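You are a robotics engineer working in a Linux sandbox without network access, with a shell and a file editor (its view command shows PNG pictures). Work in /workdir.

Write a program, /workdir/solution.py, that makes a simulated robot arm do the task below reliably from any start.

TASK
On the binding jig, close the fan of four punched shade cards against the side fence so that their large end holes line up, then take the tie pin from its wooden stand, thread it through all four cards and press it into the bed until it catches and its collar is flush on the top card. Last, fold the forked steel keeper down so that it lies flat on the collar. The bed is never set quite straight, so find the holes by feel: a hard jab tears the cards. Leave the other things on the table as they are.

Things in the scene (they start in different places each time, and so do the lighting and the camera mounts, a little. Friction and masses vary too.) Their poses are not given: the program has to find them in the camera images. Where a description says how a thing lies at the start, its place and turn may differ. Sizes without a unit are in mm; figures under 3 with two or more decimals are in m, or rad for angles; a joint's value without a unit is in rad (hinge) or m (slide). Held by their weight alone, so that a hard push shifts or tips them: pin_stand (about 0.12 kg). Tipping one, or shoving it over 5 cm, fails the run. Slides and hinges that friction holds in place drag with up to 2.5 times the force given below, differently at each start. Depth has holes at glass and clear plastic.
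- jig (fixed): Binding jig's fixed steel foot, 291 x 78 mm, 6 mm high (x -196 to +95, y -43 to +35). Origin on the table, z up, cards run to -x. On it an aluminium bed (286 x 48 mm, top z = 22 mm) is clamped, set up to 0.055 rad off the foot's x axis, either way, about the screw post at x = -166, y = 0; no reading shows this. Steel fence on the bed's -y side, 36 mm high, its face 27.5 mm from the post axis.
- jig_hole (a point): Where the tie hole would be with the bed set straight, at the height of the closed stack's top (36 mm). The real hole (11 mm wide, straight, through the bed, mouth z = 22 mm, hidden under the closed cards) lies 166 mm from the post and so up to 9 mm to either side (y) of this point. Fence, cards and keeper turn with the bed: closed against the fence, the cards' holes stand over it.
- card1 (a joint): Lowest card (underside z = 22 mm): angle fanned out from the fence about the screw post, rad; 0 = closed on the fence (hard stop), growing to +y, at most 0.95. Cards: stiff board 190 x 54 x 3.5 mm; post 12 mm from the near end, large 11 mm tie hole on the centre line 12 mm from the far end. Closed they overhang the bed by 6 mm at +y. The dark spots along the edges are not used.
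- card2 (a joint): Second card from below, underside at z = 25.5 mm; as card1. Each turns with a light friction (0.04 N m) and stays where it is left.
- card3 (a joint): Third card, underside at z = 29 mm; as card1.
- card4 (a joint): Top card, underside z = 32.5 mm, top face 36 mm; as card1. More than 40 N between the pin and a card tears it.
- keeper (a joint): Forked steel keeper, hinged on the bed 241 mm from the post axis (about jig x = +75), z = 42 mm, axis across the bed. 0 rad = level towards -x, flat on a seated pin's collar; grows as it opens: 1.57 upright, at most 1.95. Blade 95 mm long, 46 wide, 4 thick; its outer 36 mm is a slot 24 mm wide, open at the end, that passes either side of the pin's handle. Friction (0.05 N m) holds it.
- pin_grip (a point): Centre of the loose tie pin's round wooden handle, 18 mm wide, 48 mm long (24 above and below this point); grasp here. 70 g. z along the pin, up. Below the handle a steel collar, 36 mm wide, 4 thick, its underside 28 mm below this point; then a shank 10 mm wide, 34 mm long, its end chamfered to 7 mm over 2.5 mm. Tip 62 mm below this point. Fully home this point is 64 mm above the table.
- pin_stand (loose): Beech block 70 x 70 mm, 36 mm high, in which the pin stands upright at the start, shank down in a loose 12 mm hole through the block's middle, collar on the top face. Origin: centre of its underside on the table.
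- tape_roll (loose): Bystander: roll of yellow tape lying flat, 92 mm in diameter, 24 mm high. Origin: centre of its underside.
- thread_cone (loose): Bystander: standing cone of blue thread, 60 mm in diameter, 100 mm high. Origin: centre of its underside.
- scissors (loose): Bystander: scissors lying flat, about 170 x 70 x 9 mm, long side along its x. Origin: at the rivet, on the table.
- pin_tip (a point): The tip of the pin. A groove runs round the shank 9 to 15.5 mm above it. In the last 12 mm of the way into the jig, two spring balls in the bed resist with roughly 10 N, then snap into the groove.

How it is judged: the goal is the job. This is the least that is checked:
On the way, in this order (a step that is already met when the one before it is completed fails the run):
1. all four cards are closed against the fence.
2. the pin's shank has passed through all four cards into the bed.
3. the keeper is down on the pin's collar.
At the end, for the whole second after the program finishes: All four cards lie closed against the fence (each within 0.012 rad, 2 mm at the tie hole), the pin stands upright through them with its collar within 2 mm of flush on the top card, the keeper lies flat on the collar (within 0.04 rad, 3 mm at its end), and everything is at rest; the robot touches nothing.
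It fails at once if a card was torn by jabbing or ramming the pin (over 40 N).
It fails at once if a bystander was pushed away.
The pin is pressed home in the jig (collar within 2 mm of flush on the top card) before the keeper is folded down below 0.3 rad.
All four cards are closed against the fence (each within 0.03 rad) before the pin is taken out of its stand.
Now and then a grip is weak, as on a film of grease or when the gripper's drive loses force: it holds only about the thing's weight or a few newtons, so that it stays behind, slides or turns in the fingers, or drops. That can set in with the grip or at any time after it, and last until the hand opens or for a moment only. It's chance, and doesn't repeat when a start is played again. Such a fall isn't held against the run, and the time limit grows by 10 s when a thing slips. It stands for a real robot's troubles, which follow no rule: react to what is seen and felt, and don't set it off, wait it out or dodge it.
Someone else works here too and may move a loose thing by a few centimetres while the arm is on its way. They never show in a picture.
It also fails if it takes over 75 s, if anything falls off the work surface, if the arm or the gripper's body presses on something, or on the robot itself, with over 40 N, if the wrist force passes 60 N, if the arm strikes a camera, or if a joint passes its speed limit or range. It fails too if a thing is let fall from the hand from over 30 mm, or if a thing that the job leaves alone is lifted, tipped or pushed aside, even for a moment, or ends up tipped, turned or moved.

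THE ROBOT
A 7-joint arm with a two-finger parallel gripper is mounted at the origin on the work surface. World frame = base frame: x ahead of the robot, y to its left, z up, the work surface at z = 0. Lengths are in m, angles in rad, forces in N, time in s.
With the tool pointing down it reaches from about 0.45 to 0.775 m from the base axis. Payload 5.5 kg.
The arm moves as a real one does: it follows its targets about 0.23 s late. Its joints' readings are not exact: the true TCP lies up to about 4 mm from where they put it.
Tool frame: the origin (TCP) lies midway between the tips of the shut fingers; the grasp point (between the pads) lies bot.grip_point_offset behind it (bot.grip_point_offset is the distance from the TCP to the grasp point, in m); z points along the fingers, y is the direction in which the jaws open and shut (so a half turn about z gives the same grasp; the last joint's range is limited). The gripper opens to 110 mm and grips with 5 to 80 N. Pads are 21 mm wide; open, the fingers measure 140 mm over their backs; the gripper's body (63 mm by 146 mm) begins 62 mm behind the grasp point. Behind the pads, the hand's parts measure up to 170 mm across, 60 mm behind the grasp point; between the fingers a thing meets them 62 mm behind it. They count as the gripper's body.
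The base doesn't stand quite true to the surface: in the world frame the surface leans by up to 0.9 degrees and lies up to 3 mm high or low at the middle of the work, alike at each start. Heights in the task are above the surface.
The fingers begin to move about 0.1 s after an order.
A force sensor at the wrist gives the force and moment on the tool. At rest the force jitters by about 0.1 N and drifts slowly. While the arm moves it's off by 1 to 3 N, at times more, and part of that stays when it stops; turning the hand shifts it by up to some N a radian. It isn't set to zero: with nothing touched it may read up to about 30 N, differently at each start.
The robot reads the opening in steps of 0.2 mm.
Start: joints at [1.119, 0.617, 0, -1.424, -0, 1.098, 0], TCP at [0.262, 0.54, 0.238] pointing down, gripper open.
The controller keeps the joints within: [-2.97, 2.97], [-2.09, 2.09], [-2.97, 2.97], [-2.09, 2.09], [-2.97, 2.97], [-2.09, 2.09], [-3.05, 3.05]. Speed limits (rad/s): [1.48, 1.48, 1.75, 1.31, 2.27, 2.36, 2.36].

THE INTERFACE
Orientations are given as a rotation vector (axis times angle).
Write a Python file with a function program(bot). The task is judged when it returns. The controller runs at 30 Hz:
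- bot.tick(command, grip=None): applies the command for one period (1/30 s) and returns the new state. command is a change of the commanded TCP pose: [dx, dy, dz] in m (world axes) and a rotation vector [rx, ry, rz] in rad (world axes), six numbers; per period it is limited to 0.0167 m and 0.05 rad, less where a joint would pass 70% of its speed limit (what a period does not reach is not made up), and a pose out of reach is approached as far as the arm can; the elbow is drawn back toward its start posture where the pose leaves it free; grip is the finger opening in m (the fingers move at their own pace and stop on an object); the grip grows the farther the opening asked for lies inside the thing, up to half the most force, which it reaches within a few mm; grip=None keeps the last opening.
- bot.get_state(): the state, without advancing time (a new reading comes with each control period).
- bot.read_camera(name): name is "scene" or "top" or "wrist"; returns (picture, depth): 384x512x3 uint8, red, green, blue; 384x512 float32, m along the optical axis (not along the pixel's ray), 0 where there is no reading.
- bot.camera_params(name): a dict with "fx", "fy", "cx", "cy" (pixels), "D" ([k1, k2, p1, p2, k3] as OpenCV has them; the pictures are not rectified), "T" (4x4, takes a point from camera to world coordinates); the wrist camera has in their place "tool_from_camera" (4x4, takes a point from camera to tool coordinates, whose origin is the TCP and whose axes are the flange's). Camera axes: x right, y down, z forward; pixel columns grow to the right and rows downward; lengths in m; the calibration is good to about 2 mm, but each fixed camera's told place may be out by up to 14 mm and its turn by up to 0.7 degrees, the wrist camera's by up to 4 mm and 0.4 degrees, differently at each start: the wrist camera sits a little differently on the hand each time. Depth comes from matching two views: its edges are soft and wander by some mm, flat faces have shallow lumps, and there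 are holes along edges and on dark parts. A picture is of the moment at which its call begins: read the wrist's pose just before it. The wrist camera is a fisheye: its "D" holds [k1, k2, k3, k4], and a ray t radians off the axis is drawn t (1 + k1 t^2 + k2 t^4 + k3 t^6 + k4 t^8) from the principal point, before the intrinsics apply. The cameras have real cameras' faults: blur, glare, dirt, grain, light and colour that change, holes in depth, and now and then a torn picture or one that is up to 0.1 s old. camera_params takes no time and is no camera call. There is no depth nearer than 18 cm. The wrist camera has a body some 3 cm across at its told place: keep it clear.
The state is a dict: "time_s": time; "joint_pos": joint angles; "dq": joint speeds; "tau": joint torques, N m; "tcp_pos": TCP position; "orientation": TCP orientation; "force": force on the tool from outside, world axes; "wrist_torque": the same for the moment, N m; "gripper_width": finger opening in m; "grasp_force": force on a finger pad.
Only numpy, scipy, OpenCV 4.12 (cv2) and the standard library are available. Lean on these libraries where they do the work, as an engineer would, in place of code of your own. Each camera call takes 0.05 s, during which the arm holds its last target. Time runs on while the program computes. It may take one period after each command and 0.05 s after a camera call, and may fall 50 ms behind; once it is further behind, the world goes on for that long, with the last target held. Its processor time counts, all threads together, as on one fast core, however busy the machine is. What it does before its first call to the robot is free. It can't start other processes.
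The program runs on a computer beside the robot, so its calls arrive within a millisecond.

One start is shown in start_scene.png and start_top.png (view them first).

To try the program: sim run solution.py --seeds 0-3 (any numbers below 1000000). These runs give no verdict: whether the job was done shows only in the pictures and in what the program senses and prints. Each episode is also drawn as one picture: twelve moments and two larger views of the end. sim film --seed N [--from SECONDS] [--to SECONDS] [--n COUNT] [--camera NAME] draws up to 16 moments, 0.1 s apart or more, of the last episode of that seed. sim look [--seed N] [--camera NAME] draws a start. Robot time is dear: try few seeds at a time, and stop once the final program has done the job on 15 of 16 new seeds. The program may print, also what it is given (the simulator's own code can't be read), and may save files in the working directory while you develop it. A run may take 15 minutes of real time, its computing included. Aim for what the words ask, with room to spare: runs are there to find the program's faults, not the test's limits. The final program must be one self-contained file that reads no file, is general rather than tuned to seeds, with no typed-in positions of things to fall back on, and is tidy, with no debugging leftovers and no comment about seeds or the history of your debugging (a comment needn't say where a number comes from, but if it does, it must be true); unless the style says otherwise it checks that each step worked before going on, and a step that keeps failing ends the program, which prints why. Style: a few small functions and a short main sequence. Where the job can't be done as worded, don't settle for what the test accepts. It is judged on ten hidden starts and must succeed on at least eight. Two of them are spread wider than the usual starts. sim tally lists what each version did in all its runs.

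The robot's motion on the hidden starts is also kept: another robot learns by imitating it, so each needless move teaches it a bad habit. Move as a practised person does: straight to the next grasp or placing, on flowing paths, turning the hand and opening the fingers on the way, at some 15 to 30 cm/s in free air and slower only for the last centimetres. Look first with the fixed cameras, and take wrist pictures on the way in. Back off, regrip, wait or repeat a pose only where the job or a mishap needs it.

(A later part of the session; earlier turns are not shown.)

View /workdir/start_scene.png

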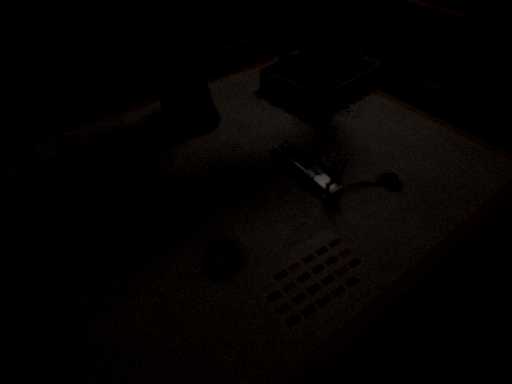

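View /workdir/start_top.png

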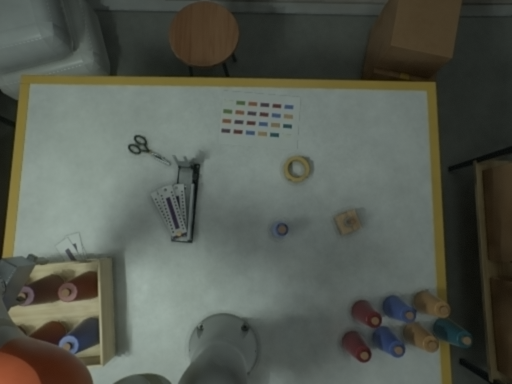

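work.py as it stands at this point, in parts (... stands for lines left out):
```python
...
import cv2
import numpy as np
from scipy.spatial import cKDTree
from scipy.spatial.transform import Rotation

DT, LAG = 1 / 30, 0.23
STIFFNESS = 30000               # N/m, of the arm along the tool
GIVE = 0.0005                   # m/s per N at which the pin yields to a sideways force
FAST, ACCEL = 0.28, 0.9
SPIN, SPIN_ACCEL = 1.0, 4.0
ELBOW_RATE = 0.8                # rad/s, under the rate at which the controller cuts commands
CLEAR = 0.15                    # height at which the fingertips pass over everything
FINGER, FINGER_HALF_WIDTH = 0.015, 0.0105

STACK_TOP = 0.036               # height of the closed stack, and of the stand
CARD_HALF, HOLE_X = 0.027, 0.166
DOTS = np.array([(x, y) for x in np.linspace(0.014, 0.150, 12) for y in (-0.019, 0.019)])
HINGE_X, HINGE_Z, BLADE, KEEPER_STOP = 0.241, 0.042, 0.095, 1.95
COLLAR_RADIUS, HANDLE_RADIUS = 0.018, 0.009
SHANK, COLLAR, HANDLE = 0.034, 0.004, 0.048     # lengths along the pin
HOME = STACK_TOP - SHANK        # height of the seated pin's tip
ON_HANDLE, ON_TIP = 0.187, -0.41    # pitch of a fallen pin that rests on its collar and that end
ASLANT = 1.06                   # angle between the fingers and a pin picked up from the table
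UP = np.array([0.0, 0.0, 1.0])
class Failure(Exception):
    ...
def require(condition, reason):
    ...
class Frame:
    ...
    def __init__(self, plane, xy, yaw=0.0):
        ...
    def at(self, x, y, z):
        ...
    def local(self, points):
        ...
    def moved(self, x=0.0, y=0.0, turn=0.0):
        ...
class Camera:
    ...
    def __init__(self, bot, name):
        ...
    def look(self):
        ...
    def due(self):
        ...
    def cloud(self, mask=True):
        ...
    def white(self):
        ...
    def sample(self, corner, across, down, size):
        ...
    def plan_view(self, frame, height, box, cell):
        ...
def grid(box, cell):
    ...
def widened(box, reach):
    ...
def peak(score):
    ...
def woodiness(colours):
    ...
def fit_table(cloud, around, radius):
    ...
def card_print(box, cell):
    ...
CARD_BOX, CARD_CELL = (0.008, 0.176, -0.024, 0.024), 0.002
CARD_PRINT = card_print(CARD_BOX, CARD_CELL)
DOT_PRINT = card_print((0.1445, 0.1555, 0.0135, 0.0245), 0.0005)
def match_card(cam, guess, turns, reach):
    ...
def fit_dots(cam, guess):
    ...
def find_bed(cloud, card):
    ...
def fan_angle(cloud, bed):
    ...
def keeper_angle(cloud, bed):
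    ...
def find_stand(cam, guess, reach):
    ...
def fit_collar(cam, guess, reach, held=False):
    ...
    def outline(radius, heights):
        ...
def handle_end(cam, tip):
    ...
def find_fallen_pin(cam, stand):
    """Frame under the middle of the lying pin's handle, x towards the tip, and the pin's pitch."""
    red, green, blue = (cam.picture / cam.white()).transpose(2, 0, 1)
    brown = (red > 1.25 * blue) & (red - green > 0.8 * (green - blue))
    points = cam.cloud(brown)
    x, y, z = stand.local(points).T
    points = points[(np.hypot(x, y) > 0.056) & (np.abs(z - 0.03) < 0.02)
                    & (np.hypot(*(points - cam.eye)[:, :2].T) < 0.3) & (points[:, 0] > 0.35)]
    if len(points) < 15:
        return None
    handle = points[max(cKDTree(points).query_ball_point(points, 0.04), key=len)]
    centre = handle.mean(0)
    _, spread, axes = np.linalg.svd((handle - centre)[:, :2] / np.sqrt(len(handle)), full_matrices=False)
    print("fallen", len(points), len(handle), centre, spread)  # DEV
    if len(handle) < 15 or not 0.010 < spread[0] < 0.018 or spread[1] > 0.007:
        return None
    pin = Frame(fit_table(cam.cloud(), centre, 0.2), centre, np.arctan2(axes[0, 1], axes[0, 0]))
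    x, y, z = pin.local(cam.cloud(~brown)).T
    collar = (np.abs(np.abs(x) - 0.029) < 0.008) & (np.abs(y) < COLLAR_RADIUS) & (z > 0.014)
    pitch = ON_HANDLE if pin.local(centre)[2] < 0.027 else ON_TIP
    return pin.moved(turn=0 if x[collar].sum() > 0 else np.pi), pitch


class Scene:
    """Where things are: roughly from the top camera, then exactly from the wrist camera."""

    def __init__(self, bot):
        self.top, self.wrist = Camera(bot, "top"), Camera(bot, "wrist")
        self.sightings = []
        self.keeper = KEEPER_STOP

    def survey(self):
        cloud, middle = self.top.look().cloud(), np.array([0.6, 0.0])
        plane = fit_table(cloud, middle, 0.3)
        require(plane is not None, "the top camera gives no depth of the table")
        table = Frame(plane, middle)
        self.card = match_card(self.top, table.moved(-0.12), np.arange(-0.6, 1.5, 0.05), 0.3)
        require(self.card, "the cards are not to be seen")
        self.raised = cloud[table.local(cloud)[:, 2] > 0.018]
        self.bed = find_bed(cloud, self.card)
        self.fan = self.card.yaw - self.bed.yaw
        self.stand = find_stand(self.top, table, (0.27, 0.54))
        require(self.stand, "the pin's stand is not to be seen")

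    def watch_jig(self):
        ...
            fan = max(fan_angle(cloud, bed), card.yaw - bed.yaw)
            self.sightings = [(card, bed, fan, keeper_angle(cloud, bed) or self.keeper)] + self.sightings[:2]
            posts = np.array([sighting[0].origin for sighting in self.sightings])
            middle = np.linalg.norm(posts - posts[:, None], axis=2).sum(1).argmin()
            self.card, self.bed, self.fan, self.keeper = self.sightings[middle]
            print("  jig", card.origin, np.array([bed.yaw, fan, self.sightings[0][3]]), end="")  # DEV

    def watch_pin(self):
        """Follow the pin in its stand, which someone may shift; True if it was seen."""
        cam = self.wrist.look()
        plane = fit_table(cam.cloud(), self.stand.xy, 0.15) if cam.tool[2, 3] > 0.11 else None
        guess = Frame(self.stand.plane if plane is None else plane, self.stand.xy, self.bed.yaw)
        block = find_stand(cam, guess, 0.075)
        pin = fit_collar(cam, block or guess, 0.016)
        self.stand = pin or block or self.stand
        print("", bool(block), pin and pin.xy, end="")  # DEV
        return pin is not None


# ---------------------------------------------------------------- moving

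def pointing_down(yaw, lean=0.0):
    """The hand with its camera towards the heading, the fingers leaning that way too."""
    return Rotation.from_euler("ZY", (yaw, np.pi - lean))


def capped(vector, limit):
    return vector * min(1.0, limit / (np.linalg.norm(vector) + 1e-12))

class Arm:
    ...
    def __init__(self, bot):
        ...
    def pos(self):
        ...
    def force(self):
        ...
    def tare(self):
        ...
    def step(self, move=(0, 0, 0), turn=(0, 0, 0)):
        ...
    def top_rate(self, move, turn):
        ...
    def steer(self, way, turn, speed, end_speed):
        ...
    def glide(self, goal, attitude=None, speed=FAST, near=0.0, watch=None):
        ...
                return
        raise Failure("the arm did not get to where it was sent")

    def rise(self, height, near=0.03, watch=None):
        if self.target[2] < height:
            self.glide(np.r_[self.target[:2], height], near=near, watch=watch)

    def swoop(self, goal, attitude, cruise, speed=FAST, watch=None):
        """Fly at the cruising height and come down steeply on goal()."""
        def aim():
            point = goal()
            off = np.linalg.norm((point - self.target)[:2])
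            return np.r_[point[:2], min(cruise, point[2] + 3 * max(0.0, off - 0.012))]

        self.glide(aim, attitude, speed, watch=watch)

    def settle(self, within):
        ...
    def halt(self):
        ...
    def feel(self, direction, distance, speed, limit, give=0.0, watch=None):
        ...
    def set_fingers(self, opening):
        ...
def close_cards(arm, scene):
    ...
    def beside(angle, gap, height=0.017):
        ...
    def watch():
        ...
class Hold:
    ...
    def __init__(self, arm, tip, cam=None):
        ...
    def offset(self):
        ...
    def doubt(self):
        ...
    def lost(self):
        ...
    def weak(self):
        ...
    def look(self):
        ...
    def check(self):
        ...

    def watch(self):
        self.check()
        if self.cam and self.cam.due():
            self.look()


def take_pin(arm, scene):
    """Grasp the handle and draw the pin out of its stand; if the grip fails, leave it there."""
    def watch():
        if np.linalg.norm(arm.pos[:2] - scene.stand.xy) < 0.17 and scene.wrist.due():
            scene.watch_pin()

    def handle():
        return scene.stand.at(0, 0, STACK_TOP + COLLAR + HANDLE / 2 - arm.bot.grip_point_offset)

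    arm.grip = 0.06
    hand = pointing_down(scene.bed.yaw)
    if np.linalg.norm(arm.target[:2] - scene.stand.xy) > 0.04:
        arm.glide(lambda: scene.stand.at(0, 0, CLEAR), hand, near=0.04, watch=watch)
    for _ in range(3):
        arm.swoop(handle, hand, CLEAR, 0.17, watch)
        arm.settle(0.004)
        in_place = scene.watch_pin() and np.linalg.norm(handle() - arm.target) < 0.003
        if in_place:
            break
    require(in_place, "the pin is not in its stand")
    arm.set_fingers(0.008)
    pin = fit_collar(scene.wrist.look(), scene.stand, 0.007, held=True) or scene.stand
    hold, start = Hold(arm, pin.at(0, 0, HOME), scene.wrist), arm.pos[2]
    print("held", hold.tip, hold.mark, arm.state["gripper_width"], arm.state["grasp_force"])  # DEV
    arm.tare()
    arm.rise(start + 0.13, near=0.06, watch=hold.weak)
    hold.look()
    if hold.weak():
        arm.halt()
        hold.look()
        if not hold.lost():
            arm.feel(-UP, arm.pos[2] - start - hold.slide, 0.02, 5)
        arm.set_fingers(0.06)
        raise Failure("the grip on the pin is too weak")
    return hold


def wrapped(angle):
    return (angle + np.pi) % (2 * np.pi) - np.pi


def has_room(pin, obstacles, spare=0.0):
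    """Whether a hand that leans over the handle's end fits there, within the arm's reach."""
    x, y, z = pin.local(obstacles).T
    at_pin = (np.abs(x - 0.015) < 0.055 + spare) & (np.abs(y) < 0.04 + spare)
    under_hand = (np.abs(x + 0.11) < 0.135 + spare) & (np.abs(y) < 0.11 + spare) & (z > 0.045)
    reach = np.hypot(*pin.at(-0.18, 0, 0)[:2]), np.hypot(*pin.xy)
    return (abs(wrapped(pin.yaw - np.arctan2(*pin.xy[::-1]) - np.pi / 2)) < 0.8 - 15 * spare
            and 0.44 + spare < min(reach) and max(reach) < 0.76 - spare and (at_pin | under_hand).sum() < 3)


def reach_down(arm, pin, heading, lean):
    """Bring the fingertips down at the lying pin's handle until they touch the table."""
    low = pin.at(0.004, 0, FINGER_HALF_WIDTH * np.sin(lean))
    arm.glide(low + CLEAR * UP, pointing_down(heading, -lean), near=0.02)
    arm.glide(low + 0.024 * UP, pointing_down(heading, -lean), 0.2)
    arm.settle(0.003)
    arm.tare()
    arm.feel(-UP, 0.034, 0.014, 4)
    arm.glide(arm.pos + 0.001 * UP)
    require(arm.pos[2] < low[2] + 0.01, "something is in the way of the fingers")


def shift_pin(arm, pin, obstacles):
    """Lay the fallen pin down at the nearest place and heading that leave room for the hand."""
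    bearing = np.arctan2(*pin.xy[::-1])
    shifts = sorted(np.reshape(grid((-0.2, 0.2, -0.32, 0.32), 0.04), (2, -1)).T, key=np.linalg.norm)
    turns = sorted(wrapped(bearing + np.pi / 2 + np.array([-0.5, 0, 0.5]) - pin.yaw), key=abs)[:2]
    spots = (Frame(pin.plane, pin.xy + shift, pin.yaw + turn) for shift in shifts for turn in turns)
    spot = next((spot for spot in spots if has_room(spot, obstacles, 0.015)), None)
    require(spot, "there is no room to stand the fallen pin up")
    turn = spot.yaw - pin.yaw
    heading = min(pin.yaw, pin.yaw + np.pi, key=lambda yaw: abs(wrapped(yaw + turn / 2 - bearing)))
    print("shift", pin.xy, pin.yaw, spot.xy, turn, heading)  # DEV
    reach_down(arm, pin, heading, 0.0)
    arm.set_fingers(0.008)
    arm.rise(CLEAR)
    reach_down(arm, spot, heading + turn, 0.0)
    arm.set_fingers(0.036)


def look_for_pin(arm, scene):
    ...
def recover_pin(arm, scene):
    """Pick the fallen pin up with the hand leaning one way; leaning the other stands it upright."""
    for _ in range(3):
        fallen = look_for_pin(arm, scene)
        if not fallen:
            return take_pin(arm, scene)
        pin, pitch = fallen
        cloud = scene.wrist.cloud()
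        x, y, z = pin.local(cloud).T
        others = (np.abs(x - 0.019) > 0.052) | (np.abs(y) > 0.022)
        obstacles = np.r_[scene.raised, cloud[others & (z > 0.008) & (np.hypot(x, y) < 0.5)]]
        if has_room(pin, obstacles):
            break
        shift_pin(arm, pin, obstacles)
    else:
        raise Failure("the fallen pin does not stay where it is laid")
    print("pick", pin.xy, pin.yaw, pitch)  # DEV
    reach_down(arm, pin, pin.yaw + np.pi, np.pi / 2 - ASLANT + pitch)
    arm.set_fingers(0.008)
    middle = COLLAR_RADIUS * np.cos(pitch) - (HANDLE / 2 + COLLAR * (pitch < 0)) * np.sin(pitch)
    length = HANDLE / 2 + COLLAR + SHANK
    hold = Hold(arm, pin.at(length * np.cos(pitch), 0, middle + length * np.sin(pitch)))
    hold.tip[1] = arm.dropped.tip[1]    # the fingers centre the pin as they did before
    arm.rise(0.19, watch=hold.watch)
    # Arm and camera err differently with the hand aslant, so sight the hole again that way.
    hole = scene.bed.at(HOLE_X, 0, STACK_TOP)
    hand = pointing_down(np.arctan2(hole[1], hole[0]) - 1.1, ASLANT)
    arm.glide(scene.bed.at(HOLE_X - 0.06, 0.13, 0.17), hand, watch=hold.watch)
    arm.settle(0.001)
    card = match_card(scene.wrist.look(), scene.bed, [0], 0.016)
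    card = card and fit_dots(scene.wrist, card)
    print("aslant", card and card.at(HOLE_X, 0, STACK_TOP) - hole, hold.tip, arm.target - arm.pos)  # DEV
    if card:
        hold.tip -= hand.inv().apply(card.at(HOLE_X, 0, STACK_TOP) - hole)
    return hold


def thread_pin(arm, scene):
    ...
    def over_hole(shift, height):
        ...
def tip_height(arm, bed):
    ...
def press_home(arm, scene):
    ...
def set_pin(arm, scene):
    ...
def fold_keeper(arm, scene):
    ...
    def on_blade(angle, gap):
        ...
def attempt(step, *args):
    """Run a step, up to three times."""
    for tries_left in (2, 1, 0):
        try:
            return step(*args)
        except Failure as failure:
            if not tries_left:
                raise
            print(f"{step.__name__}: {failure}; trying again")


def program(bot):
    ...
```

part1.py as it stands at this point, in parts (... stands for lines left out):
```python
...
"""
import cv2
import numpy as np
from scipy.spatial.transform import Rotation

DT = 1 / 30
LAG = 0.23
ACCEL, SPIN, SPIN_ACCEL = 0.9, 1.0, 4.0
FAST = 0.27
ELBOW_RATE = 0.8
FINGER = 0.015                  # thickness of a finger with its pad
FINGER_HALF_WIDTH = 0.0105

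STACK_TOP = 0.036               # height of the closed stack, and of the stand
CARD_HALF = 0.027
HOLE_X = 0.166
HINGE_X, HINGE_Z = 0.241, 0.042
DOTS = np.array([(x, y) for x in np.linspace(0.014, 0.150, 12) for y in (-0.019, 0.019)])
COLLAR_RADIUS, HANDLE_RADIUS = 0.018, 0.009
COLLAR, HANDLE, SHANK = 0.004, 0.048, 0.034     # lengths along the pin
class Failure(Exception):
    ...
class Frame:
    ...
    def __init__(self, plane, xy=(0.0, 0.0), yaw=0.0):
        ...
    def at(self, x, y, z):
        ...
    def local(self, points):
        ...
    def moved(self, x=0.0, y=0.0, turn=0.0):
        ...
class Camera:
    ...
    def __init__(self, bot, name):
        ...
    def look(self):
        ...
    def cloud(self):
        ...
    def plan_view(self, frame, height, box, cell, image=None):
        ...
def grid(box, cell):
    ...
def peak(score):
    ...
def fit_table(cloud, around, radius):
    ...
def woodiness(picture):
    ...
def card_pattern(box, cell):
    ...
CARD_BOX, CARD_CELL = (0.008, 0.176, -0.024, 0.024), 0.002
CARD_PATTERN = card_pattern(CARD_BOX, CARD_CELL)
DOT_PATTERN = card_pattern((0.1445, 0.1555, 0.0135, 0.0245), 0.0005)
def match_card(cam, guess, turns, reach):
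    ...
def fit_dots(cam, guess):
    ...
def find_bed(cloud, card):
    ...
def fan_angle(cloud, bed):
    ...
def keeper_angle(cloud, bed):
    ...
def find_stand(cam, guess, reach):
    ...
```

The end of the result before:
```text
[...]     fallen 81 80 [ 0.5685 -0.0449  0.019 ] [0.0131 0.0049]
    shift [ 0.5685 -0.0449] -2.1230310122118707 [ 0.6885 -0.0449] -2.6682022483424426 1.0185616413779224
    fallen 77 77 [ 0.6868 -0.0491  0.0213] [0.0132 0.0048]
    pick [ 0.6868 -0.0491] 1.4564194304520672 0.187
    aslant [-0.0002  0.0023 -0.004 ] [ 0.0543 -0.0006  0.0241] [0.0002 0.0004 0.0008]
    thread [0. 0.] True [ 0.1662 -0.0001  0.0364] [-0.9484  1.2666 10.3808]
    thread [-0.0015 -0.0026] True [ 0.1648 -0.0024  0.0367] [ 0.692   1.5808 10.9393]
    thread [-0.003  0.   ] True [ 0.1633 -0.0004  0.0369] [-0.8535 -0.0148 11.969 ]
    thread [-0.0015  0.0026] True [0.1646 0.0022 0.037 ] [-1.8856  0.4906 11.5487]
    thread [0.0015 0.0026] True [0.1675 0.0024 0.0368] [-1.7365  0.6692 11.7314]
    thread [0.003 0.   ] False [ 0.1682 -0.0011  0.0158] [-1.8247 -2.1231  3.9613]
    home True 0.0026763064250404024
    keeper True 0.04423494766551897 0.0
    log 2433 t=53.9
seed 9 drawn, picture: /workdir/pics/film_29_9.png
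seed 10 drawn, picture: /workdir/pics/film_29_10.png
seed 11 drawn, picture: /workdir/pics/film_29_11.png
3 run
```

```bash
cd /workdir; python3 - <<'E'
import pickle
from work import *
np.set_printoptions(precision=2,suppress=True,linewidth=220)
lim=np.array([1.48,1.48,1.75,1.31,2.27,2.36,2.36])
for k in ('5318','2433'):
  o=pickle.load(open('d/r%s.pkl'%k,'rb'));L=o['log'];print(k)
  F=np.array([s['force'] for s,c,g in L]);D=np.linalg.norm(F[8:]-F[:-8],axis=1)
  print([(round(L[i+8][0]['time_s'],1),round(D[i]),round(L[i+8][0]['tcp_pos'][2]*1000)) for i in range(1,len(D)-1) if D[i]>16 and D[i]>=D[i-1] and D[i]>D[i+1]])
  print([(round(s['time_s'],1),int(np.argmax(abs(s['dq'])/lim)+1)) for s,c,g in L if max(abs(s['dq'])/lim)>.63][::3])
class C:
    def camera_params(s,n): return o['par'][n]
    def read_camera(s,n): return s.p[2]
    def get_state(s): return s.p[1]
o=pickle.load(open('d/r7265.pkl','rb'));b=C();b.p=o['pics'][0];sc=Scene(b);sc.survey();b.p=o['pics'][-1]
pin,p=find_fallen_pin(sc.wrist.look(),sc.stand);cl=sc.wrist.cloud();x,y,z=pin.local(cl).T
w=cl[(z>.008)&(np.hypot(x,y)<.5)];im=np.zeros((700,1200,3),np.uint8)
for P,c in ((sc.raised,(0,0,255)),(w,(0,255,0))):
    for q in P:
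        cv2.circle(im,(int(600-q[1]*1000),int(900-q[0]*1000)),2,c if q[2]<.045 else (255,)+c[1:],-1)
cv2.imwrite('a.png',im);print(pin.yaw,len(sc.raised),len(w))
E
```

View /workdir/a.png

```text
5318
[(16.4, 32, 2), (16.7, 33, 3), (23.6, 18, 2), (23.9, 17, 2), (32.1, 17, 8), (44.7, 17, 60), (44.8, 17, 60), (50.5, 16, 54)]
[(46.0, 7), (46.1, 7), (46.2, 7), (46.3, 7), (46.4, 7)]
2433
[(16.9, 41, 1), (17.2, 42, 2), (48.1, 18, 57), (48.2, 18, 57), (53.3, 18, 55)]
[(49.4, 7), (49.5, 7), (49.6, 7), (49.7, 7)]
fallen 59 55 [ 0.61 -0.06  0.02] [0.01 0.  ]
1.4110558282608499 5608 2432
```

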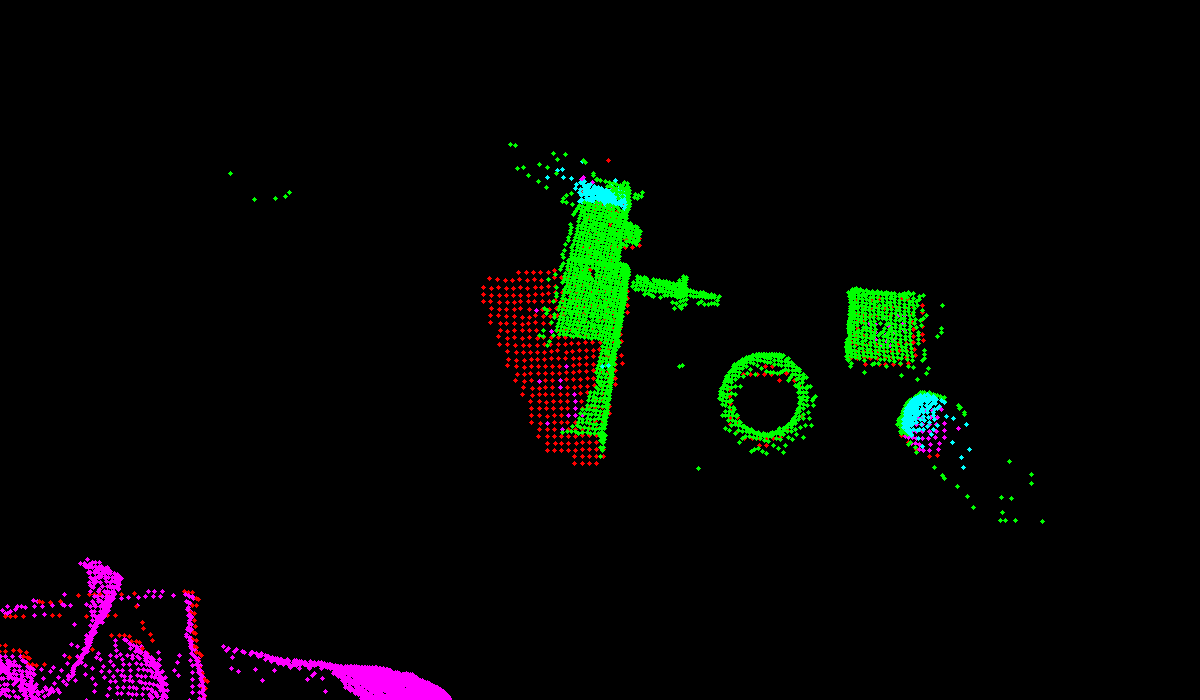

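```bash
cd /workdir; python3 - <<'E'
s=open('work.py').read()
def rep(a,b,n=1):
    global s
    assert s.count(a)==n,a
    s=s.replace(a,b)
def between(a,b,new):
    global s
    i=s.index(a);j=s.index(b,i);s=s[:i]+new+s[j:]
between("    collar = (np.abs(np.abs(x) - 0.029)","\n\nclass Scene",'''    beyond = (np.abs(np.abs(x) - 0.045) < 0.018) & (z > 0.008)
    shank = np.sign(x) * ((np.abs(y) < 0.008) * 1.0 - (np.abs(np.abs(y) - 0.03) < 0.008))
    pitch = ON_HANDLE if pin.local(centre)[2] < 0.027 else ON_TIP
    return pin.moved(turn=0 if shank[beyond].sum() > 0 else np.pi), pitch
''')
rep("& (z > 0.045)\n","& (z > 0.06)\n")
rep(".sum() < 3)",".sum() < 6)")
rep("(-0.2, 0.2, -0.32, 0.32)","(-0.2, 0.2, -0.48, 0.48)")
rep("    arm.feel(-UP, 0.034, 0.014, 4)\n","    if not arm.feel(-UP, arm.pos[2] - low[2] - 0.007, 0.016, 4):\n        arm.feel(-UP, 0.014, 0.008, 4)\n")
between("        cloud = scene.wrist.cloud()\n        x, y, z = pin","        if has_room(pin","        obstacles = scene.obstacles(pin)\n")
rep('''        self.raised = cloud[table.local(cloud)[:, 2] > 0.018]
        self.bed = find_bed(cloud, self.card)
''','''        self.bed = find_bed(cloud, self.card)
        x, y, z = self.bed.local(cloud).T
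        self.raised = cloud[(z > 0.018) & ((np.hypot(x, y) > 0.2) | (y < CARD_HALF))]
''')
between("    def watch_pin(","\n\n# ------",'''    def watch_pin(self):
        """Follow the pin in its stand, which someone may shift; True if it was seen."""
        cam = self.wrist.look()
        plane = fit_table(cam.cloud(), self.stand.xy, 0.15) if cam.tool[2, 3] > 0.11 else None
        guess = Frame(self.stand.plane if plane is None else plane, self.stand.xy, self.bed.yaw)
        pin = fit_collar(cam, find_stand(cam, guess, 0.09) or guess, 0.016)
        print(" moved", pin.xy - self.stand.xy, cam.tool[:3, 3] - pin.origin) if pin and np.hypot(*(pin.xy - self.stand.xy)) > 0.012 else None  # DEV
        self.stand = pin or self.stand
        return pin is not None

    def obstacles(self, pin):
        """Points on everything but the fallen pin, from the survey and the last wrist picture."""
        cloud = self.wrist.cloud()
        x, y, z = pin.local(cloud).T
        others = (np.abs(x - 0.019) > 0.052) | (np.abs(y) > 0.022)
        return np.r_[self.raised, cloud[others & (z > 0.008) & (np.hypot(x, y) < 0.35)]]
''')
between("def take_pin(","def wrapped",'''def reach_for_pin(arm, scene):
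    """Bring the open fingers round the pin's handle, following it with the wrist camera."""
    def watch():
        if np.linalg.norm(arm.pos[:2] - scene.stand.xy) < 0.17 and scene.wrist.due():
            seen.append(scene.watch_pin())

    def handle():
        return scene.stand.at(0, 0, STACK_TOP + COLLAR + HANDLE / 2 - arm.bot.grip_point_offset)

    seen, hand = [], pointing_down(scene.bed.yaw)
    arm.grip = 0.06
    if np.linalg.norm(arm.target[:2] - scene.stand.xy) > 0.04:
        arm.glide(lambda: scene.stand.at(0, 0, CLEAR), hand, near=0.04, watch=watch)
    require(any(seen) or scene.watch_pin(), "the pin is not to be seen in its stand")
    for _ in range(3):
        arm.swoop(handle, hand, 0.17, watch)
        arm.settle(0.004)
        if scene.watch_pin() and np.linalg.norm(handle() - arm.target) < 0.003:
            return
    raise Failure("the pin is not between the fingers")


def take_pin(arm, scene):
    """Grasp the handle and draw the pin out of its stand; if the grip fails, leave it there."""
    reach_for_pin(arm, scene)
    arm.set_fingers(0.008)
    pin = fit_collar(scene.wrist.look(), scene.stand, 0.007, held=True) or scene.stand
    hold, start = Hold(arm, pin.at(0, 0, HOME), scene.wrist), arm.pos[2]
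    print("held", hold.tip, hold.mark, arm.state["gripper_width"], arm.state["grasp_force"])  # DEV
    arm.tare()
    arm.rise(start + 0.13, near=0.06, watch=hold.weak)
    hold.look()
    if not hold.weak():
        return hold
    arm.halt()
    hold.look()
    if not hold.lost():
        arm.feel(-UP, arm.pos[2] - start - hold.slide, 0.02, 5)
    arm.set_fingers(0.06)
    if not scene.watch_pin():
        arm.dropped = hold
    raise Failure("the grip on the pin is too weak")


''')
rep("def swoop(self, goal, attitude, cruise, speed=FAST, watch=None):\n        \"\"\"Fly at the cruising height and come down steeply on goal().\"\"\"","def swoop(self, goal, attitude, speed, watch):\n        \"\"\"Come down on goal(), but only as far as the hand is above it.\"\"\"")
rep("min(cruise, point[2]","min(CLEAR, point[2]")
rep("SPIN, SPIN_ACCEL = 1.0","SPIN, SPIN_ACCEL = 0.9")
rep('up to three times."""\n    for tries_left in (2, 1, 0):','up to four times."""\n    for tries_left in (3, 2, 1, 0):')
open('work.py','w').write(s)
E
wc -l work.py; awk 'length>110' work.py | grep -v DEV; sed -n '1,32p;335,900p' work.py
```

```text
811 work.py
            self.step(((self.pos - self.target) @ direction + lead) * direction + capped(give * side, 0.005) * DT)
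"""Close the card fan, thread the tie pin through it and fold the keeper onto the pin.

Lengths are in m. The bed's frame has its origin on the table under the screw post,
with x along the closed cards towards the keeper; a card's frame turns with the card.
"""
import cv2
import numpy as np
from scipy.spatial import cKDTree
from scipy.spatial.transform import Rotation

DT, LAG = 1 / 30, 0.23
STIFFNESS = 30000               # N/m, of the arm along the tool
GIVE = 0.0005                   # m/s per N at which the pin yields to a sideways force
FAST, ACCEL = 0.28, 0.9
SPIN, SPIN_ACCEL = 0.9, 4.0
ELBOW_RATE = 0.8                # rad/s, under the rate at which the controller cuts commands
CLEAR = 0.15                    # height at which the fingertips pass over everything
FINGER, FINGER_HALF_WIDTH = 0.015, 0.0105

STACK_TOP = 0.036               # height of the closed stack, and of the stand
CARD_HALF, HOLE_X = 0.027, 0.166
DOTS = np.array([(x, y) for x in np.linspace(0.014, 0.150, 12) for y in (-0.019, 0.019)])
HINGE_X, HINGE_Z, BLADE, KEEPER_STOP = 0.241, 0.042, 0.095, 1.95
COLLAR_RADIUS, HANDLE_RADIUS = 0.018, 0.009
SHANK, COLLAR, HANDLE = 0.034, 0.004, 0.048     # lengths along the pin
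HOME = STACK_TOP - SHANK        # height of the seated pin's tip
ON_HANDLE, ON_TIP = 0.187, -0.41    # pitch of a fallen pin that rests on its collar and that end
ASLANT = 1.06                   # angle between the fingers and a pin picked up from the table
UP = np.array([0.0, 0.0, 1.0])


class Failure(Exception):
        if card:
            bed = find_bed(cloud, card)
            fan = max(fan_angle(cloud, bed), card.yaw - bed.yaw)
            self.sightings = [(card, bed, fan, keeper_angle(cloud, bed) or self.keeper)] + self.sightings[:2]
            posts = np.array([sighting[0].origin for sighting in self.sightings])
            middle = np.linalg.norm(posts - posts[:, None], axis=2).sum(1).argmin()
            self.card, self.bed, self.fan, self.keeper = self.sightings[middle]
            print("  jig", card.origin, np.array([bed.yaw, fan, self.sightings[0][3]]), end="")  # DEV

    def watch_pin(self):
        """Follow the pin in its stand, which someone may shift; True if it was seen."""
        cam = self.wrist.look()
        plane = fit_table(cam.cloud(), self.stand.xy, 0.15) if cam.tool[2, 3] > 0.11 else None
        guess = Frame(self.stand.plane if plane is None else plane, self.stand.xy, self.bed.yaw)
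        pin = fit_collar(cam, find_stand(cam, guess, 0.09) or guess, 0.016)
        print(" moved", pin.xy - self.stand.xy, cam.tool[:3, 3] - pin.origin) if pin and np.hypot(*(pin.xy - self.stand.xy)) > 0.012 else None  # DEV
        self.stand = pin or self.stand
        return pin is not None

    def obstacles(self, pin):
        """Points on everything but the fallen pin, from the survey and the last wrist picture."""
        cloud = self.wrist.cloud()
        x, y, z = pin.local(cloud).T
        others = (np.abs(x - 0.019) > 0.052) | (np.abs(y) > 0.022)
        return np.r_[self.raised, cloud[others & (z > 0.008) & (np.hypot(x, y) < 0.35)]]


# ---------------------------------------------------------------- moving

def pointing_down(yaw, lean=0.0):
    """The hand with its camera towards the heading, the fingers leaning that way too."""
    return Rotation.from_euler("ZY", (yaw, np.pi - lean))


def capped(vector, limit):
    return vector * min(1.0, limit / (np.linalg.norm(vector) + 1e-12))


class Arm:
    """Smooth and force-guarded moves; target and attitude are the commanded pose."""

    def __init__(self, bot):
        self.bot, self.state = bot, bot.get_state()
        self.target, self.attitude = self.pos, Rotation.from_rotvec(self.state["orientation"])
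        self.velocity, self.spin = np.zeros(3), np.zeros(3)
        self.grip = self.hold = self.dropped = None
        self.forces = [self.state["force"]]
        self.tare()

    @property
    def pos(self):
        return np.array(self.state["tcp_pos"])

    @property
    def force(self):
        return self.state["force"] - self.zero

    def tare(self):
        self.zero = np.mean(self.forces, axis=0)

    def step(self, move=(0, 0, 0), turn=(0, 0, 0)):
        self.state = self.bot.tick(np.r_[move, turn], self.grip)
        self.target = self.target + move
        self.attitude = Rotation.from_rotvec(turn) * self.attitude
        self.forces = self.forces[-3:] + [self.state["force"]]

    def top_rate(self, move, turn):
        """How many such changes of pose the shoulder and elbow can follow in a second."""
        before = self.target - self.attitude.apply(0.284 * UP)
        after = self.target + move - (Rotation.from_rotvec(turn) * self.attitude).apply(0.284 * UP)
        elbow = 2 * np.arccos(np.minimum(np.linalg.norm([before, after] - 0.36 * UP, axis=1) / 0.82, 1))
        return 1 / max(DT, np.ptp(elbow) / ELBOW_RATE, np.linalg.norm(after - before) / FAST)

    def steer(self, way, turn, speed, end_speed):
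        """One period along the way and the turn that are left, with limited acceleration."""
        move = capped(way, DT * min(speed, np.sqrt(end_speed ** 2 + 1.4 * ACCEL * np.linalg.norm(way))))
        turn = capped(turn, DT * min(SPIN, np.sqrt(SPIN_ACCEL * np.linalg.norm(turn))))
        rate = self.top_rate(move, turn)
        self.velocity = self.velocity + capped(move * rate - self.velocity, ACCEL * DT)
        self.spin = self.spin + capped(turn * rate - self.spin, SPIN_ACCEL * DT)
        self.step(self.velocity * DT, self.spin * DT)

    def glide(self, goal, attitude=None, speed=FAST, near=0.0, watch=None):
        """Head for a point, which may be a function of what watch() sees along the way.

        With near > 0 the move ends that far short, under way, and flows into the next one.
        It also ends when watch() returns True.
        """
        attitude = self.attitude if attitude is None else attitude
        for _ in range(300):
            way = (goal() if callable(goal) else goal) - self.target
            turn = (attitude * self.attitude.inv()).as_rotvec()
            turned = np.linalg.norm(turn) < (0.3 if near else 0.001)
            if turned and np.linalg.norm(way) < max(near, 0.0002):
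                return
            self.steer(way, turn, speed, speed / 2 if near and turned else 0.0)
            if self.force @ capped(self.velocity * 50, 1.0) < -20:
                self.halt()
                raise Failure("the hand ran into something")
            if watch and watch():
                return
        raise Failure("the arm did not get to where it was sent")

    def rise(self, height, near=0.03, watch=None):
        if self.target[2] < height:
            self.glide(np.r_[self.target[:2], height], near=near, watch=watch)

    def swoop(self, goal, attitude, speed, watch):
        """Come down on goal(), but only as far as the hand is above it."""
        def aim():
            point = goal()
            off = np.linalg.norm((point - self.target)[:2])
            return np.r_[point[:2], min(CLEAR, point[2] + 3 * max(0.0, off - 0.012))]

        self.glide(aim, attitude, speed, watch=watch)

    def settle(self, within):
        """Let the arm catch up; if it does not, the controller has cut some commands short."""
        self.velocity, self.spin = np.zeros(3), np.zeros(3)
        for _ in range(30):
            if np.linalg.norm(self.target - self.pos) < within:
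                return
            self.step()
        self.target, self.attitude = self.pos, Rotation.from_rotvec(self.state["orientation"])

    def halt(self):
        """Call off the part of the motion that the arm has not made yet."""
        self.velocity, self.spin = np.zeros(3), np.zeros(3)
        for _ in range(10):
            lead = self.target - self.pos
            self.step(capped(-lead, 0.008))
            if np.linalg.norm(lead) < 0.008:
                return

    def feel(self, direction, distance, speed, limit, give=0.0, watch=None):
        """Advance, slower as it resists, giving way sideways; True if stopped by the limit force."""
        start = self.pos
        for _ in range(450):
            resistance = -self.force @ direction
            if resistance > limit:
                self.step((self.pos - self.target) @ direction * direction - 0.0003 * direction)
                return True
            if (self.pos - start) @ direction > distance:
                return False
            lead = LAG * speed * np.clip(1 - resistance / limit, 0.3, 1) + max(resistance, 0) / STIFFNESS
            side = self.force + resistance * direction
            side -= capped(side, 1.2)
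            self.step(((self.pos - self.target) @ direction + lead) * direction + capped(give * side, 0.005) * DT)
            if watch:
                watch()
        raise Failure("the hand is stuck")

    def set_fingers(self, opening):
        """Open or close the fingers and wait until they have stopped."""
        self.grip = opening
        for tick in range(25):
            before = self.state["gripper_width"]
            self.step()
            if tick > 4 and abs(self.state["gripper_width"] - before) < 0.001:
                return


# ---------------------------------------------------------------- the job

def close_cards(arm, scene):
    """Sweep the fan shut with the back of a finger, which spans all four cards."""
    def beside(angle, gap, height=0.017):
        return scene.bed.moved(turn=angle).at(0.125, CARD_HALF + FINGER + gap, height)

    def watch():
        if np.linalg.norm(arm.pos[:2] - scene.card.xy) < 0.4 and arm.pos[2] > 0.11 and scene.wrist.due():
            scene.watch_jig()

    arm.grip = 0.0
    hand = pointing_down(scene.bed.yaw + scene.fan)
    arm.glide(lambda: beside(scene.fan, 0.02, 0.125), hand, near=0.035, watch=watch)
    require(scene.sightings, "the wrist camera does not see the cards")
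    arm.glide(beside(scene.fan, 0.016), hand, 0.2, near=0.003)
    arm.settle(0.015)
    for angle in np.arange(scene.fan, 0.1, -0.05):
        arm.glide(beside(angle, 0), pointing_down(scene.bed.yaw + angle - 0.1), 0.12, near=0.01)
    arm.glide(beside(0, 0.009), pointing_down(scene.bed.yaw), 0.12)
    arm.settle(0.005)
    arm.tare()
    stopped = arm.feel(-scene.bed.axes[:, 1], 0.026, 0.015, 7)
    print("fence", stopped, scene.bed.local(arm.pos))  # DEV
    looks = (fit_dots(scene.wrist.look(), scene.bed.moved(turn=turn)) for turn in (0, 0.04, -0.04, 0))
    card = next(filter(None, looks), None)
    arm.glide(arm.target + scene.bed.axes @ (0, 0.003, 0), speed=0.06, near=0.001)
    arm.glide(arm.target + scene.bed.axes @ (0, 0.004, 0.08), near=0.04)
    arm.glide(scene.bed.at(0.125, 0, CLEAR) + capped(scene.stand.origin - scene.bed.origin, 0.04), near=0.03)
    require(stopped and card, "the cards did not come up against the fence")
    print("closed", card.origin, card.yaw - scene.bed.yaw)  # DEV
    scene.bed = card
    card = fit_dots(scene.wrist.look(), card)
    print("left", card and fan_angle(scene.wrist.cloud(), card), arm.pos)  # DEV
    require(not card or fan_angle(scene.wrist.cloud(), card) < 0.045, "a card still sticks out")


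class Hold:
    """The pin in the hand. Given a camera, it also follows the pin if it slides between the pads."""

    def __init__(self, arm, tip, cam=None):
        self.arm, self.cam = arm, cam
        self.tip = arm.attitude.inv().apply(tip - (cam.tool[:3, 3] if cam else arm.pos))
        self.mark, self.slide = cam and handle_end(cam, self.tip), 0.0

    @property
    def offset(self):
        """From the TCP to the tip, in world axes."""
        return self.arm.attitude.apply(self.tip) - self.slide * UP

    @property
    def doubt(self):
        """How far off the tip's height may be, beyond the usual."""
        return self.slide / 3 if self.cam else 0.008

    def lost(self):
        return self.arm.state["gripper_width"] < 0.013

    def weak(self):
        return self.arm.state["grasp_force"] < 15 or self.slide > 0

    def look(self):
        if self.cam:
            slide = handle_end(self.cam.look(), self.tip) - self.mark
            self.slide = slide if slide > 0.004 else 0.0
            print(" h%.1f/%.0f" % (slide * 1000, self.arm.state["grasp_force"]), end="")  # DEV

    def check(self):
        if self.lost():
            self.arm.hold, self.arm.dropped = None, self
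            self.arm.halt()
            raise Failure("the pin fell out of the hand")

    def watch(self):
        self.check()
        if self.cam and self.cam.due():
            self.look()


def reach_for_pin(arm, scene):
    """Bring the open fingers round the pin's handle, following it with the wrist camera."""
    def watch():
        if np.linalg.norm(arm.pos[:2] - scene.stand.xy) < 0.17 and scene.wrist.due():
            seen.append(scene.watch_pin())

    def handle():
        return scene.stand.at(0, 0, STACK_TOP + COLLAR + HANDLE / 2 - arm.bot.grip_point_offset)

    seen, hand = [], pointing_down(scene.bed.yaw)
    arm.grip = 0.06
    if np.linalg.norm(arm.target[:2] - scene.stand.xy) > 0.04:
        arm.glide(lambda: scene.stand.at(0, 0, CLEAR), hand, near=0.04, watch=watch)
    require(any(seen) or scene.watch_pin(), "the pin is not to be seen in its stand")
    for _ in range(3):
        arm.swoop(handle, hand, 0.17, watch)
        arm.settle(0.004)
        if scene.watch_pin() and np.linalg.norm(handle() - arm.target) < 0.003:
            return
    raise Failure("the pin is not between the fingers")


def take_pin(arm, scene):
    """Grasp the handle and draw the pin out of its stand; if the grip fails, leave it there."""
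    reach_for_pin(arm, scene)
    arm.set_fingers(0.008)
    pin = fit_collar(scene.wrist.look(), scene.stand, 0.007, held=True) or scene.stand
    hold, start = Hold(arm, pin.at(0, 0, HOME), scene.wrist), arm.pos[2]
    print("held", hold.tip, hold.mark, arm.state["gripper_width"], arm.state["grasp_force"])  # DEV
    arm.tare()
    arm.rise(start + 0.13, near=0.06, watch=hold.weak)
    hold.look()
    if not hold.weak():
        return hold
    arm.halt()
    hold.look()
    if not hold.lost():
        arm.feel(-UP, arm.pos[2] - start - hold.slide, 0.02, 5)
    arm.set_fingers(0.06)
    if not scene.watch_pin():
        arm.dropped = hold
    raise Failure("the grip on the pin is too weak")


def wrapped(angle):
    return (angle + np.pi) % (2 * np.pi) - np.pi


def has_room(pin, obstacles, spare=0.0):
    """Whether a hand that leans over the handle's end fits there, within the arm's reach."""
    x, y, z = pin.local(obstacles).T
    at_pin = (np.abs(x - 0.015) < 0.055 + spare) & (np.abs(y) < 0.04 + spare)
    under_hand = (np.abs(x + 0.11) < 0.135 + spare) & (np.abs(y) < 0.11 + spare) & (z > 0.06)
    reach = np.hypot(*pin.at(-0.18, 0, 0)[:2]), np.hypot(*pin.xy)
    return (abs(wrapped(pin.yaw - np.arctan2(*pin.xy[::-1]) - np.pi / 2)) < 0.8 - 15 * spare
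            and 0.44 + spare < min(reach) and max(reach) < 0.76 - spare and (at_pin | under_hand).sum() < 6)


def reach_down(arm, pin, heading, lean):
    """Bring the fingertips down at the lying pin's handle until they touch the table."""
    low = pin.at(0.004, 0, FINGER_HALF_WIDTH * np.sin(lean))
    arm.glide(low + CLEAR * UP, pointing_down(heading, -lean), near=0.02)
    arm.glide(low + 0.024 * UP, pointing_down(heading, -lean), 0.2)
    arm.settle(0.003)
    arm.tare()
    if not arm.feel(-UP, arm.pos[2] - low[2] - 0.007, 0.016, 4):
        arm.feel(-UP, 0.014, 0.008, 4)
    arm.glide(arm.pos + 0.001 * UP)
    require(arm.pos[2] < low[2] + 0.01, "something is in the way of the fingers")


def shift_pin(arm, pin, obstacles):
    """Lay the fallen pin down at the nearest place and heading that leave room for the hand."""
    bearing = np.arctan2(*pin.xy[::-1])
    shifts = sorted(np.reshape(grid((-0.2, 0.2, -0.48, 0.48), 0.04), (2, -1)).T, key=np.linalg.norm)
    turns = sorted(wrapped(bearing + np.pi / 2 + np.array([-0.5, 0, 0.5]) - pin.yaw), key=abs)[:2]
    spots = (Frame(pin.plane, pin.xy + shift, pin.yaw + turn) for shift in shifts for turn in turns)
    spot = next((spot for spot in spots if has_room(spot, obstacles, 0.015)), None)
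    require(spot, "there is no room to stand the fallen pin up")
    turn = spot.yaw - pin.yaw
    heading = min(pin.yaw, pin.yaw + np.pi, key=lambda yaw: abs(wrapped(yaw + turn / 2 - bearing)))
    print("shift", pin.xy, pin.yaw, spot.xy, turn, heading)  # DEV
    reach_down(arm, pin, heading, 0.0)
    arm.set_fingers(0.008)
    arm.rise(CLEAR)
    reach_down(arm, spot, heading + turn, 0.0)
    arm.set_fingers(0.036)


def look_for_pin(arm, scene):
    """The fallen pin and its pitch, seen from here or from nearer the base; or None."""
    arm.grip = 0.036
    arm.rise(0.18)
    for radius in (np.hypot(*arm.target[:2]), 0.43):
        arm.glide(np.r_[capped(arm.target[:2], radius), 0.18], pointing_down(scene.bed.yaw))
        arm.settle(0.002)
        fallen = find_fallen_pin(scene.wrist.look(), scene.stand)
        if fallen:
            return fallen
    return None


def recover_pin(arm, scene):
    """Pick the fallen pin up with the hand leaning one way; leaning the other stands it upright."""
    for _ in range(3):
        fallen = look_for_pin(arm, scene)
        if not fallen:
            return take_pin(arm, scene)
        pin, pitch = fallen
        obstacles = scene.obstacles(pin)
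        if has_room(pin, obstacles):
            break
        shift_pin(arm, pin, obstacles)
    else:
        raise Failure("the fallen pin does not stay where it is laid")
    print("pick", pin.xy, pin.yaw, pitch)  # DEV
    reach_down(arm, pin, pin.yaw + np.pi, np.pi / 2 - ASLANT + pitch)
    arm.set_fingers(0.008)
    middle = COLLAR_RADIUS * np.cos(pitch) - (HANDLE / 2 + COLLAR * (pitch < 0)) * np.sin(pitch)
    length = HANDLE / 2 + COLLAR + SHANK
    hold = Hold(arm, pin.at(length * np.cos(pitch), 0, middle + length * np.sin(pitch)))
    hold.tip[1] = arm.dropped.tip[1]    # the fingers centre the pin as they did before
    arm.rise(0.19, watch=hold.watch)
    # Arm and camera err differently with the hand aslant, so sight the hole again that way.
    hole = scene.bed.at(HOLE_X, 0, STACK_TOP)
    hand = pointing_down(np.arctan2(hole[1], hole[0]) - 1.1, ASLANT)
    arm.glide(scene.bed.at(HOLE_X - 0.06, 0.13, 0.17), hand, watch=hold.watch)
    arm.settle(0.001)
    card = match_card(scene.wrist.look(), scene.bed, [0], 0.016)
    card = card and fit_dots(scene.wrist, card)
    print("aslant", card and card.at(HOLE_X, 0, STACK_TOP) - hole, hold.tip, arm.target - arm.pos)  # DEV
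    if card:
        hold.tip -= hand.inv().apply(card.at(HOLE_X, 0, STACK_TOP) - hole)
    return hold


def thread_pin(arm, scene):
    """Lower the pin lightly until its tip is in the bed; if it lands on a card, try beside."""
    def over_hole(shift, height):
        return bed.at(HOLE_X + shift[0], shift[1], height) - hold.offset

    bed, hold = scene.bed, arm.hold
    shifts = sorted((0.003 * np.array([i + j / 2, j * 0.866]) for i in range(-2, 3) for j in range(-2, 3)),
                    key=lambda shift: (round(np.hypot(*shift), 4), np.arctan2(*shift)))[:19]
    side = np.clip(bed.local(arm.pos)[1], -0.03, 0.03)
    arm.rise(over_hole((0, 0), 0.1)[2], near=0.04, watch=hold.watch)
    arm.glide(lambda: over_hole((-0.005, side), 0.125), near=0.04, watch=hold.watch)
    arm.glide(lambda: over_hole((0, 0), STACK_TOP + 0.035), speed=0.2, near=0.015, watch=hold.watch)
    hold.look()
    hover = STACK_TOP + 0.003 + hold.doubt
    for shift in shifts:
        arm.glide(over_hole(shift, hover), speed=0.1, watch=hold.check)
        arm.settle(0.003)
        arm.tare()
        blocked = arm.feel(-bed.axes[:, 2], tip_height(arm, bed) - 0.016, 0.013, 10, GIVE, hold.check)
        hold.watch()
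        print("thread", shift, blocked, bed.local(arm.pos + hold.offset), arm.force)  # DEV
        if not blocked or tip_height(arm, bed) < 0.02:
            return
        hover = max(tip_height(arm, bed), STACK_TOP - hold.doubt) + 0.003
        arm.rise(over_hole(shift, hover)[2], near=0)
        arm.settle(0.001)
    raise Failure("the pin does not find the holes")


def tip_height(arm, bed):
    return bed.local(arm.pos + arm.hold.offset)[2]


def press_home(arm, scene):
    """Push the pin past the spring balls until its collar bears on the top card."""
    down, slack = -scene.bed.axes[:, 2], 0.004 + arm.hold.doubt
    stopped = (arm.feel(down, tip_height(arm, scene.bed) - HOME - slack, 0.013, 18, GIVE)
               or arm.feel(down, 0.05, 0.006, 18, GIVE))
    arm.hold.watch()
    print("home", stopped, tip_height(arm, scene.bed))  # DEV
    require(stopped and tip_height(arm, scene.bed) < HOME + slack, "the pin does not go home")


def set_pin(arm, scene):
    if not arm.hold:
        arm.hold = recover_pin(arm, scene) if arm.dropped else take_pin(arm, scene)
    thread_pin(arm, scene)
    press_home(arm, scene)
    arm.set_fingers(0.034)


def fold_keeper(arm, scene):
    """Reach over the keeper and draw it down with the shut fingertips, short of the slot."""
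    def on_blade(angle, gap):
        c, s = np.cos(angle), np.sin(angle)
        return scene.bed.at(HINGE_X - 0.05 * c + gap * s + FINGER_HALF_WIDTH, 0, HINGE_Z + 0.05 * s + gap * c)

    behind = HINGE_X + max(0.0, -BLADE * np.cos(scene.keeper)) + 0.025
    lean = np.clip((np.hypot(*scene.bed.at(behind, 0, 0)[:2]) - 0.75) / 0.23, 0, 0.35)
    behind += 0.04 * lean
    hand, upright = pointing_down(scene.bed.yaw, lean), pointing_down(scene.bed.yaw)
    arm.rise(CLEAR, near=0.035)
    arm.glide(scene.bed.at(HINGE_X - 0.03, 0, CLEAR + 0.005), hand, near=0.03)
    arm.grip = 0.0
    arm.glide(scene.bed.at(behind, 0, CLEAR + 0.005), hand, near=0.012)
    arm.glide(scene.bed.at(behind, 0, 0.095), hand, 0.16, near=0.015)
    for angle in np.arange(np.pi / 2, 0.25, -0.1):
        arm.glide(on_blade(angle, 0.002), upright if angle < 1.3 else hand, 0.12, near=0.008)
    arm.glide(on_blade(0, 0.009), upright, 0.1)
    arm.settle(0.003)
    arm.tare()
    stopped = arm.feel(-UP, 0.02, 0.008, 6)
    height = scene.bed.local(arm.pos)[2]
    print("keeper", stopped, height, lean)  # DEV
    arm.glide(arm.target + 0.06 * UP)
    arm.settle(0.002)
    require(stopped and height < HINGE_Z + 0.008, "the keeper did not come down on the collar")


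def attempt(step, *args):
    """Run a step, up to four times."""
    for tries_left in (3, 2, 1, 0):
        try:
            return step(*args)
        except Failure as failure:
            if not tries_left:
                raise
            print(f"{step.__name__}: {failure}; trying again")


def program(bot):
    np.set_printoptions(precision=4, suppress=True)  # DEV
    arm, scene = Arm(bot), Scene(bot)
    try:
        attempt(scene.survey)
        attempt(close_cards, arm, scene)
        attempt(set_pin, arm, scene)
        attempt(fold_keeper, arm, scene)
    except Failure as failure:
        print(f"Stopped: {failure}")
```

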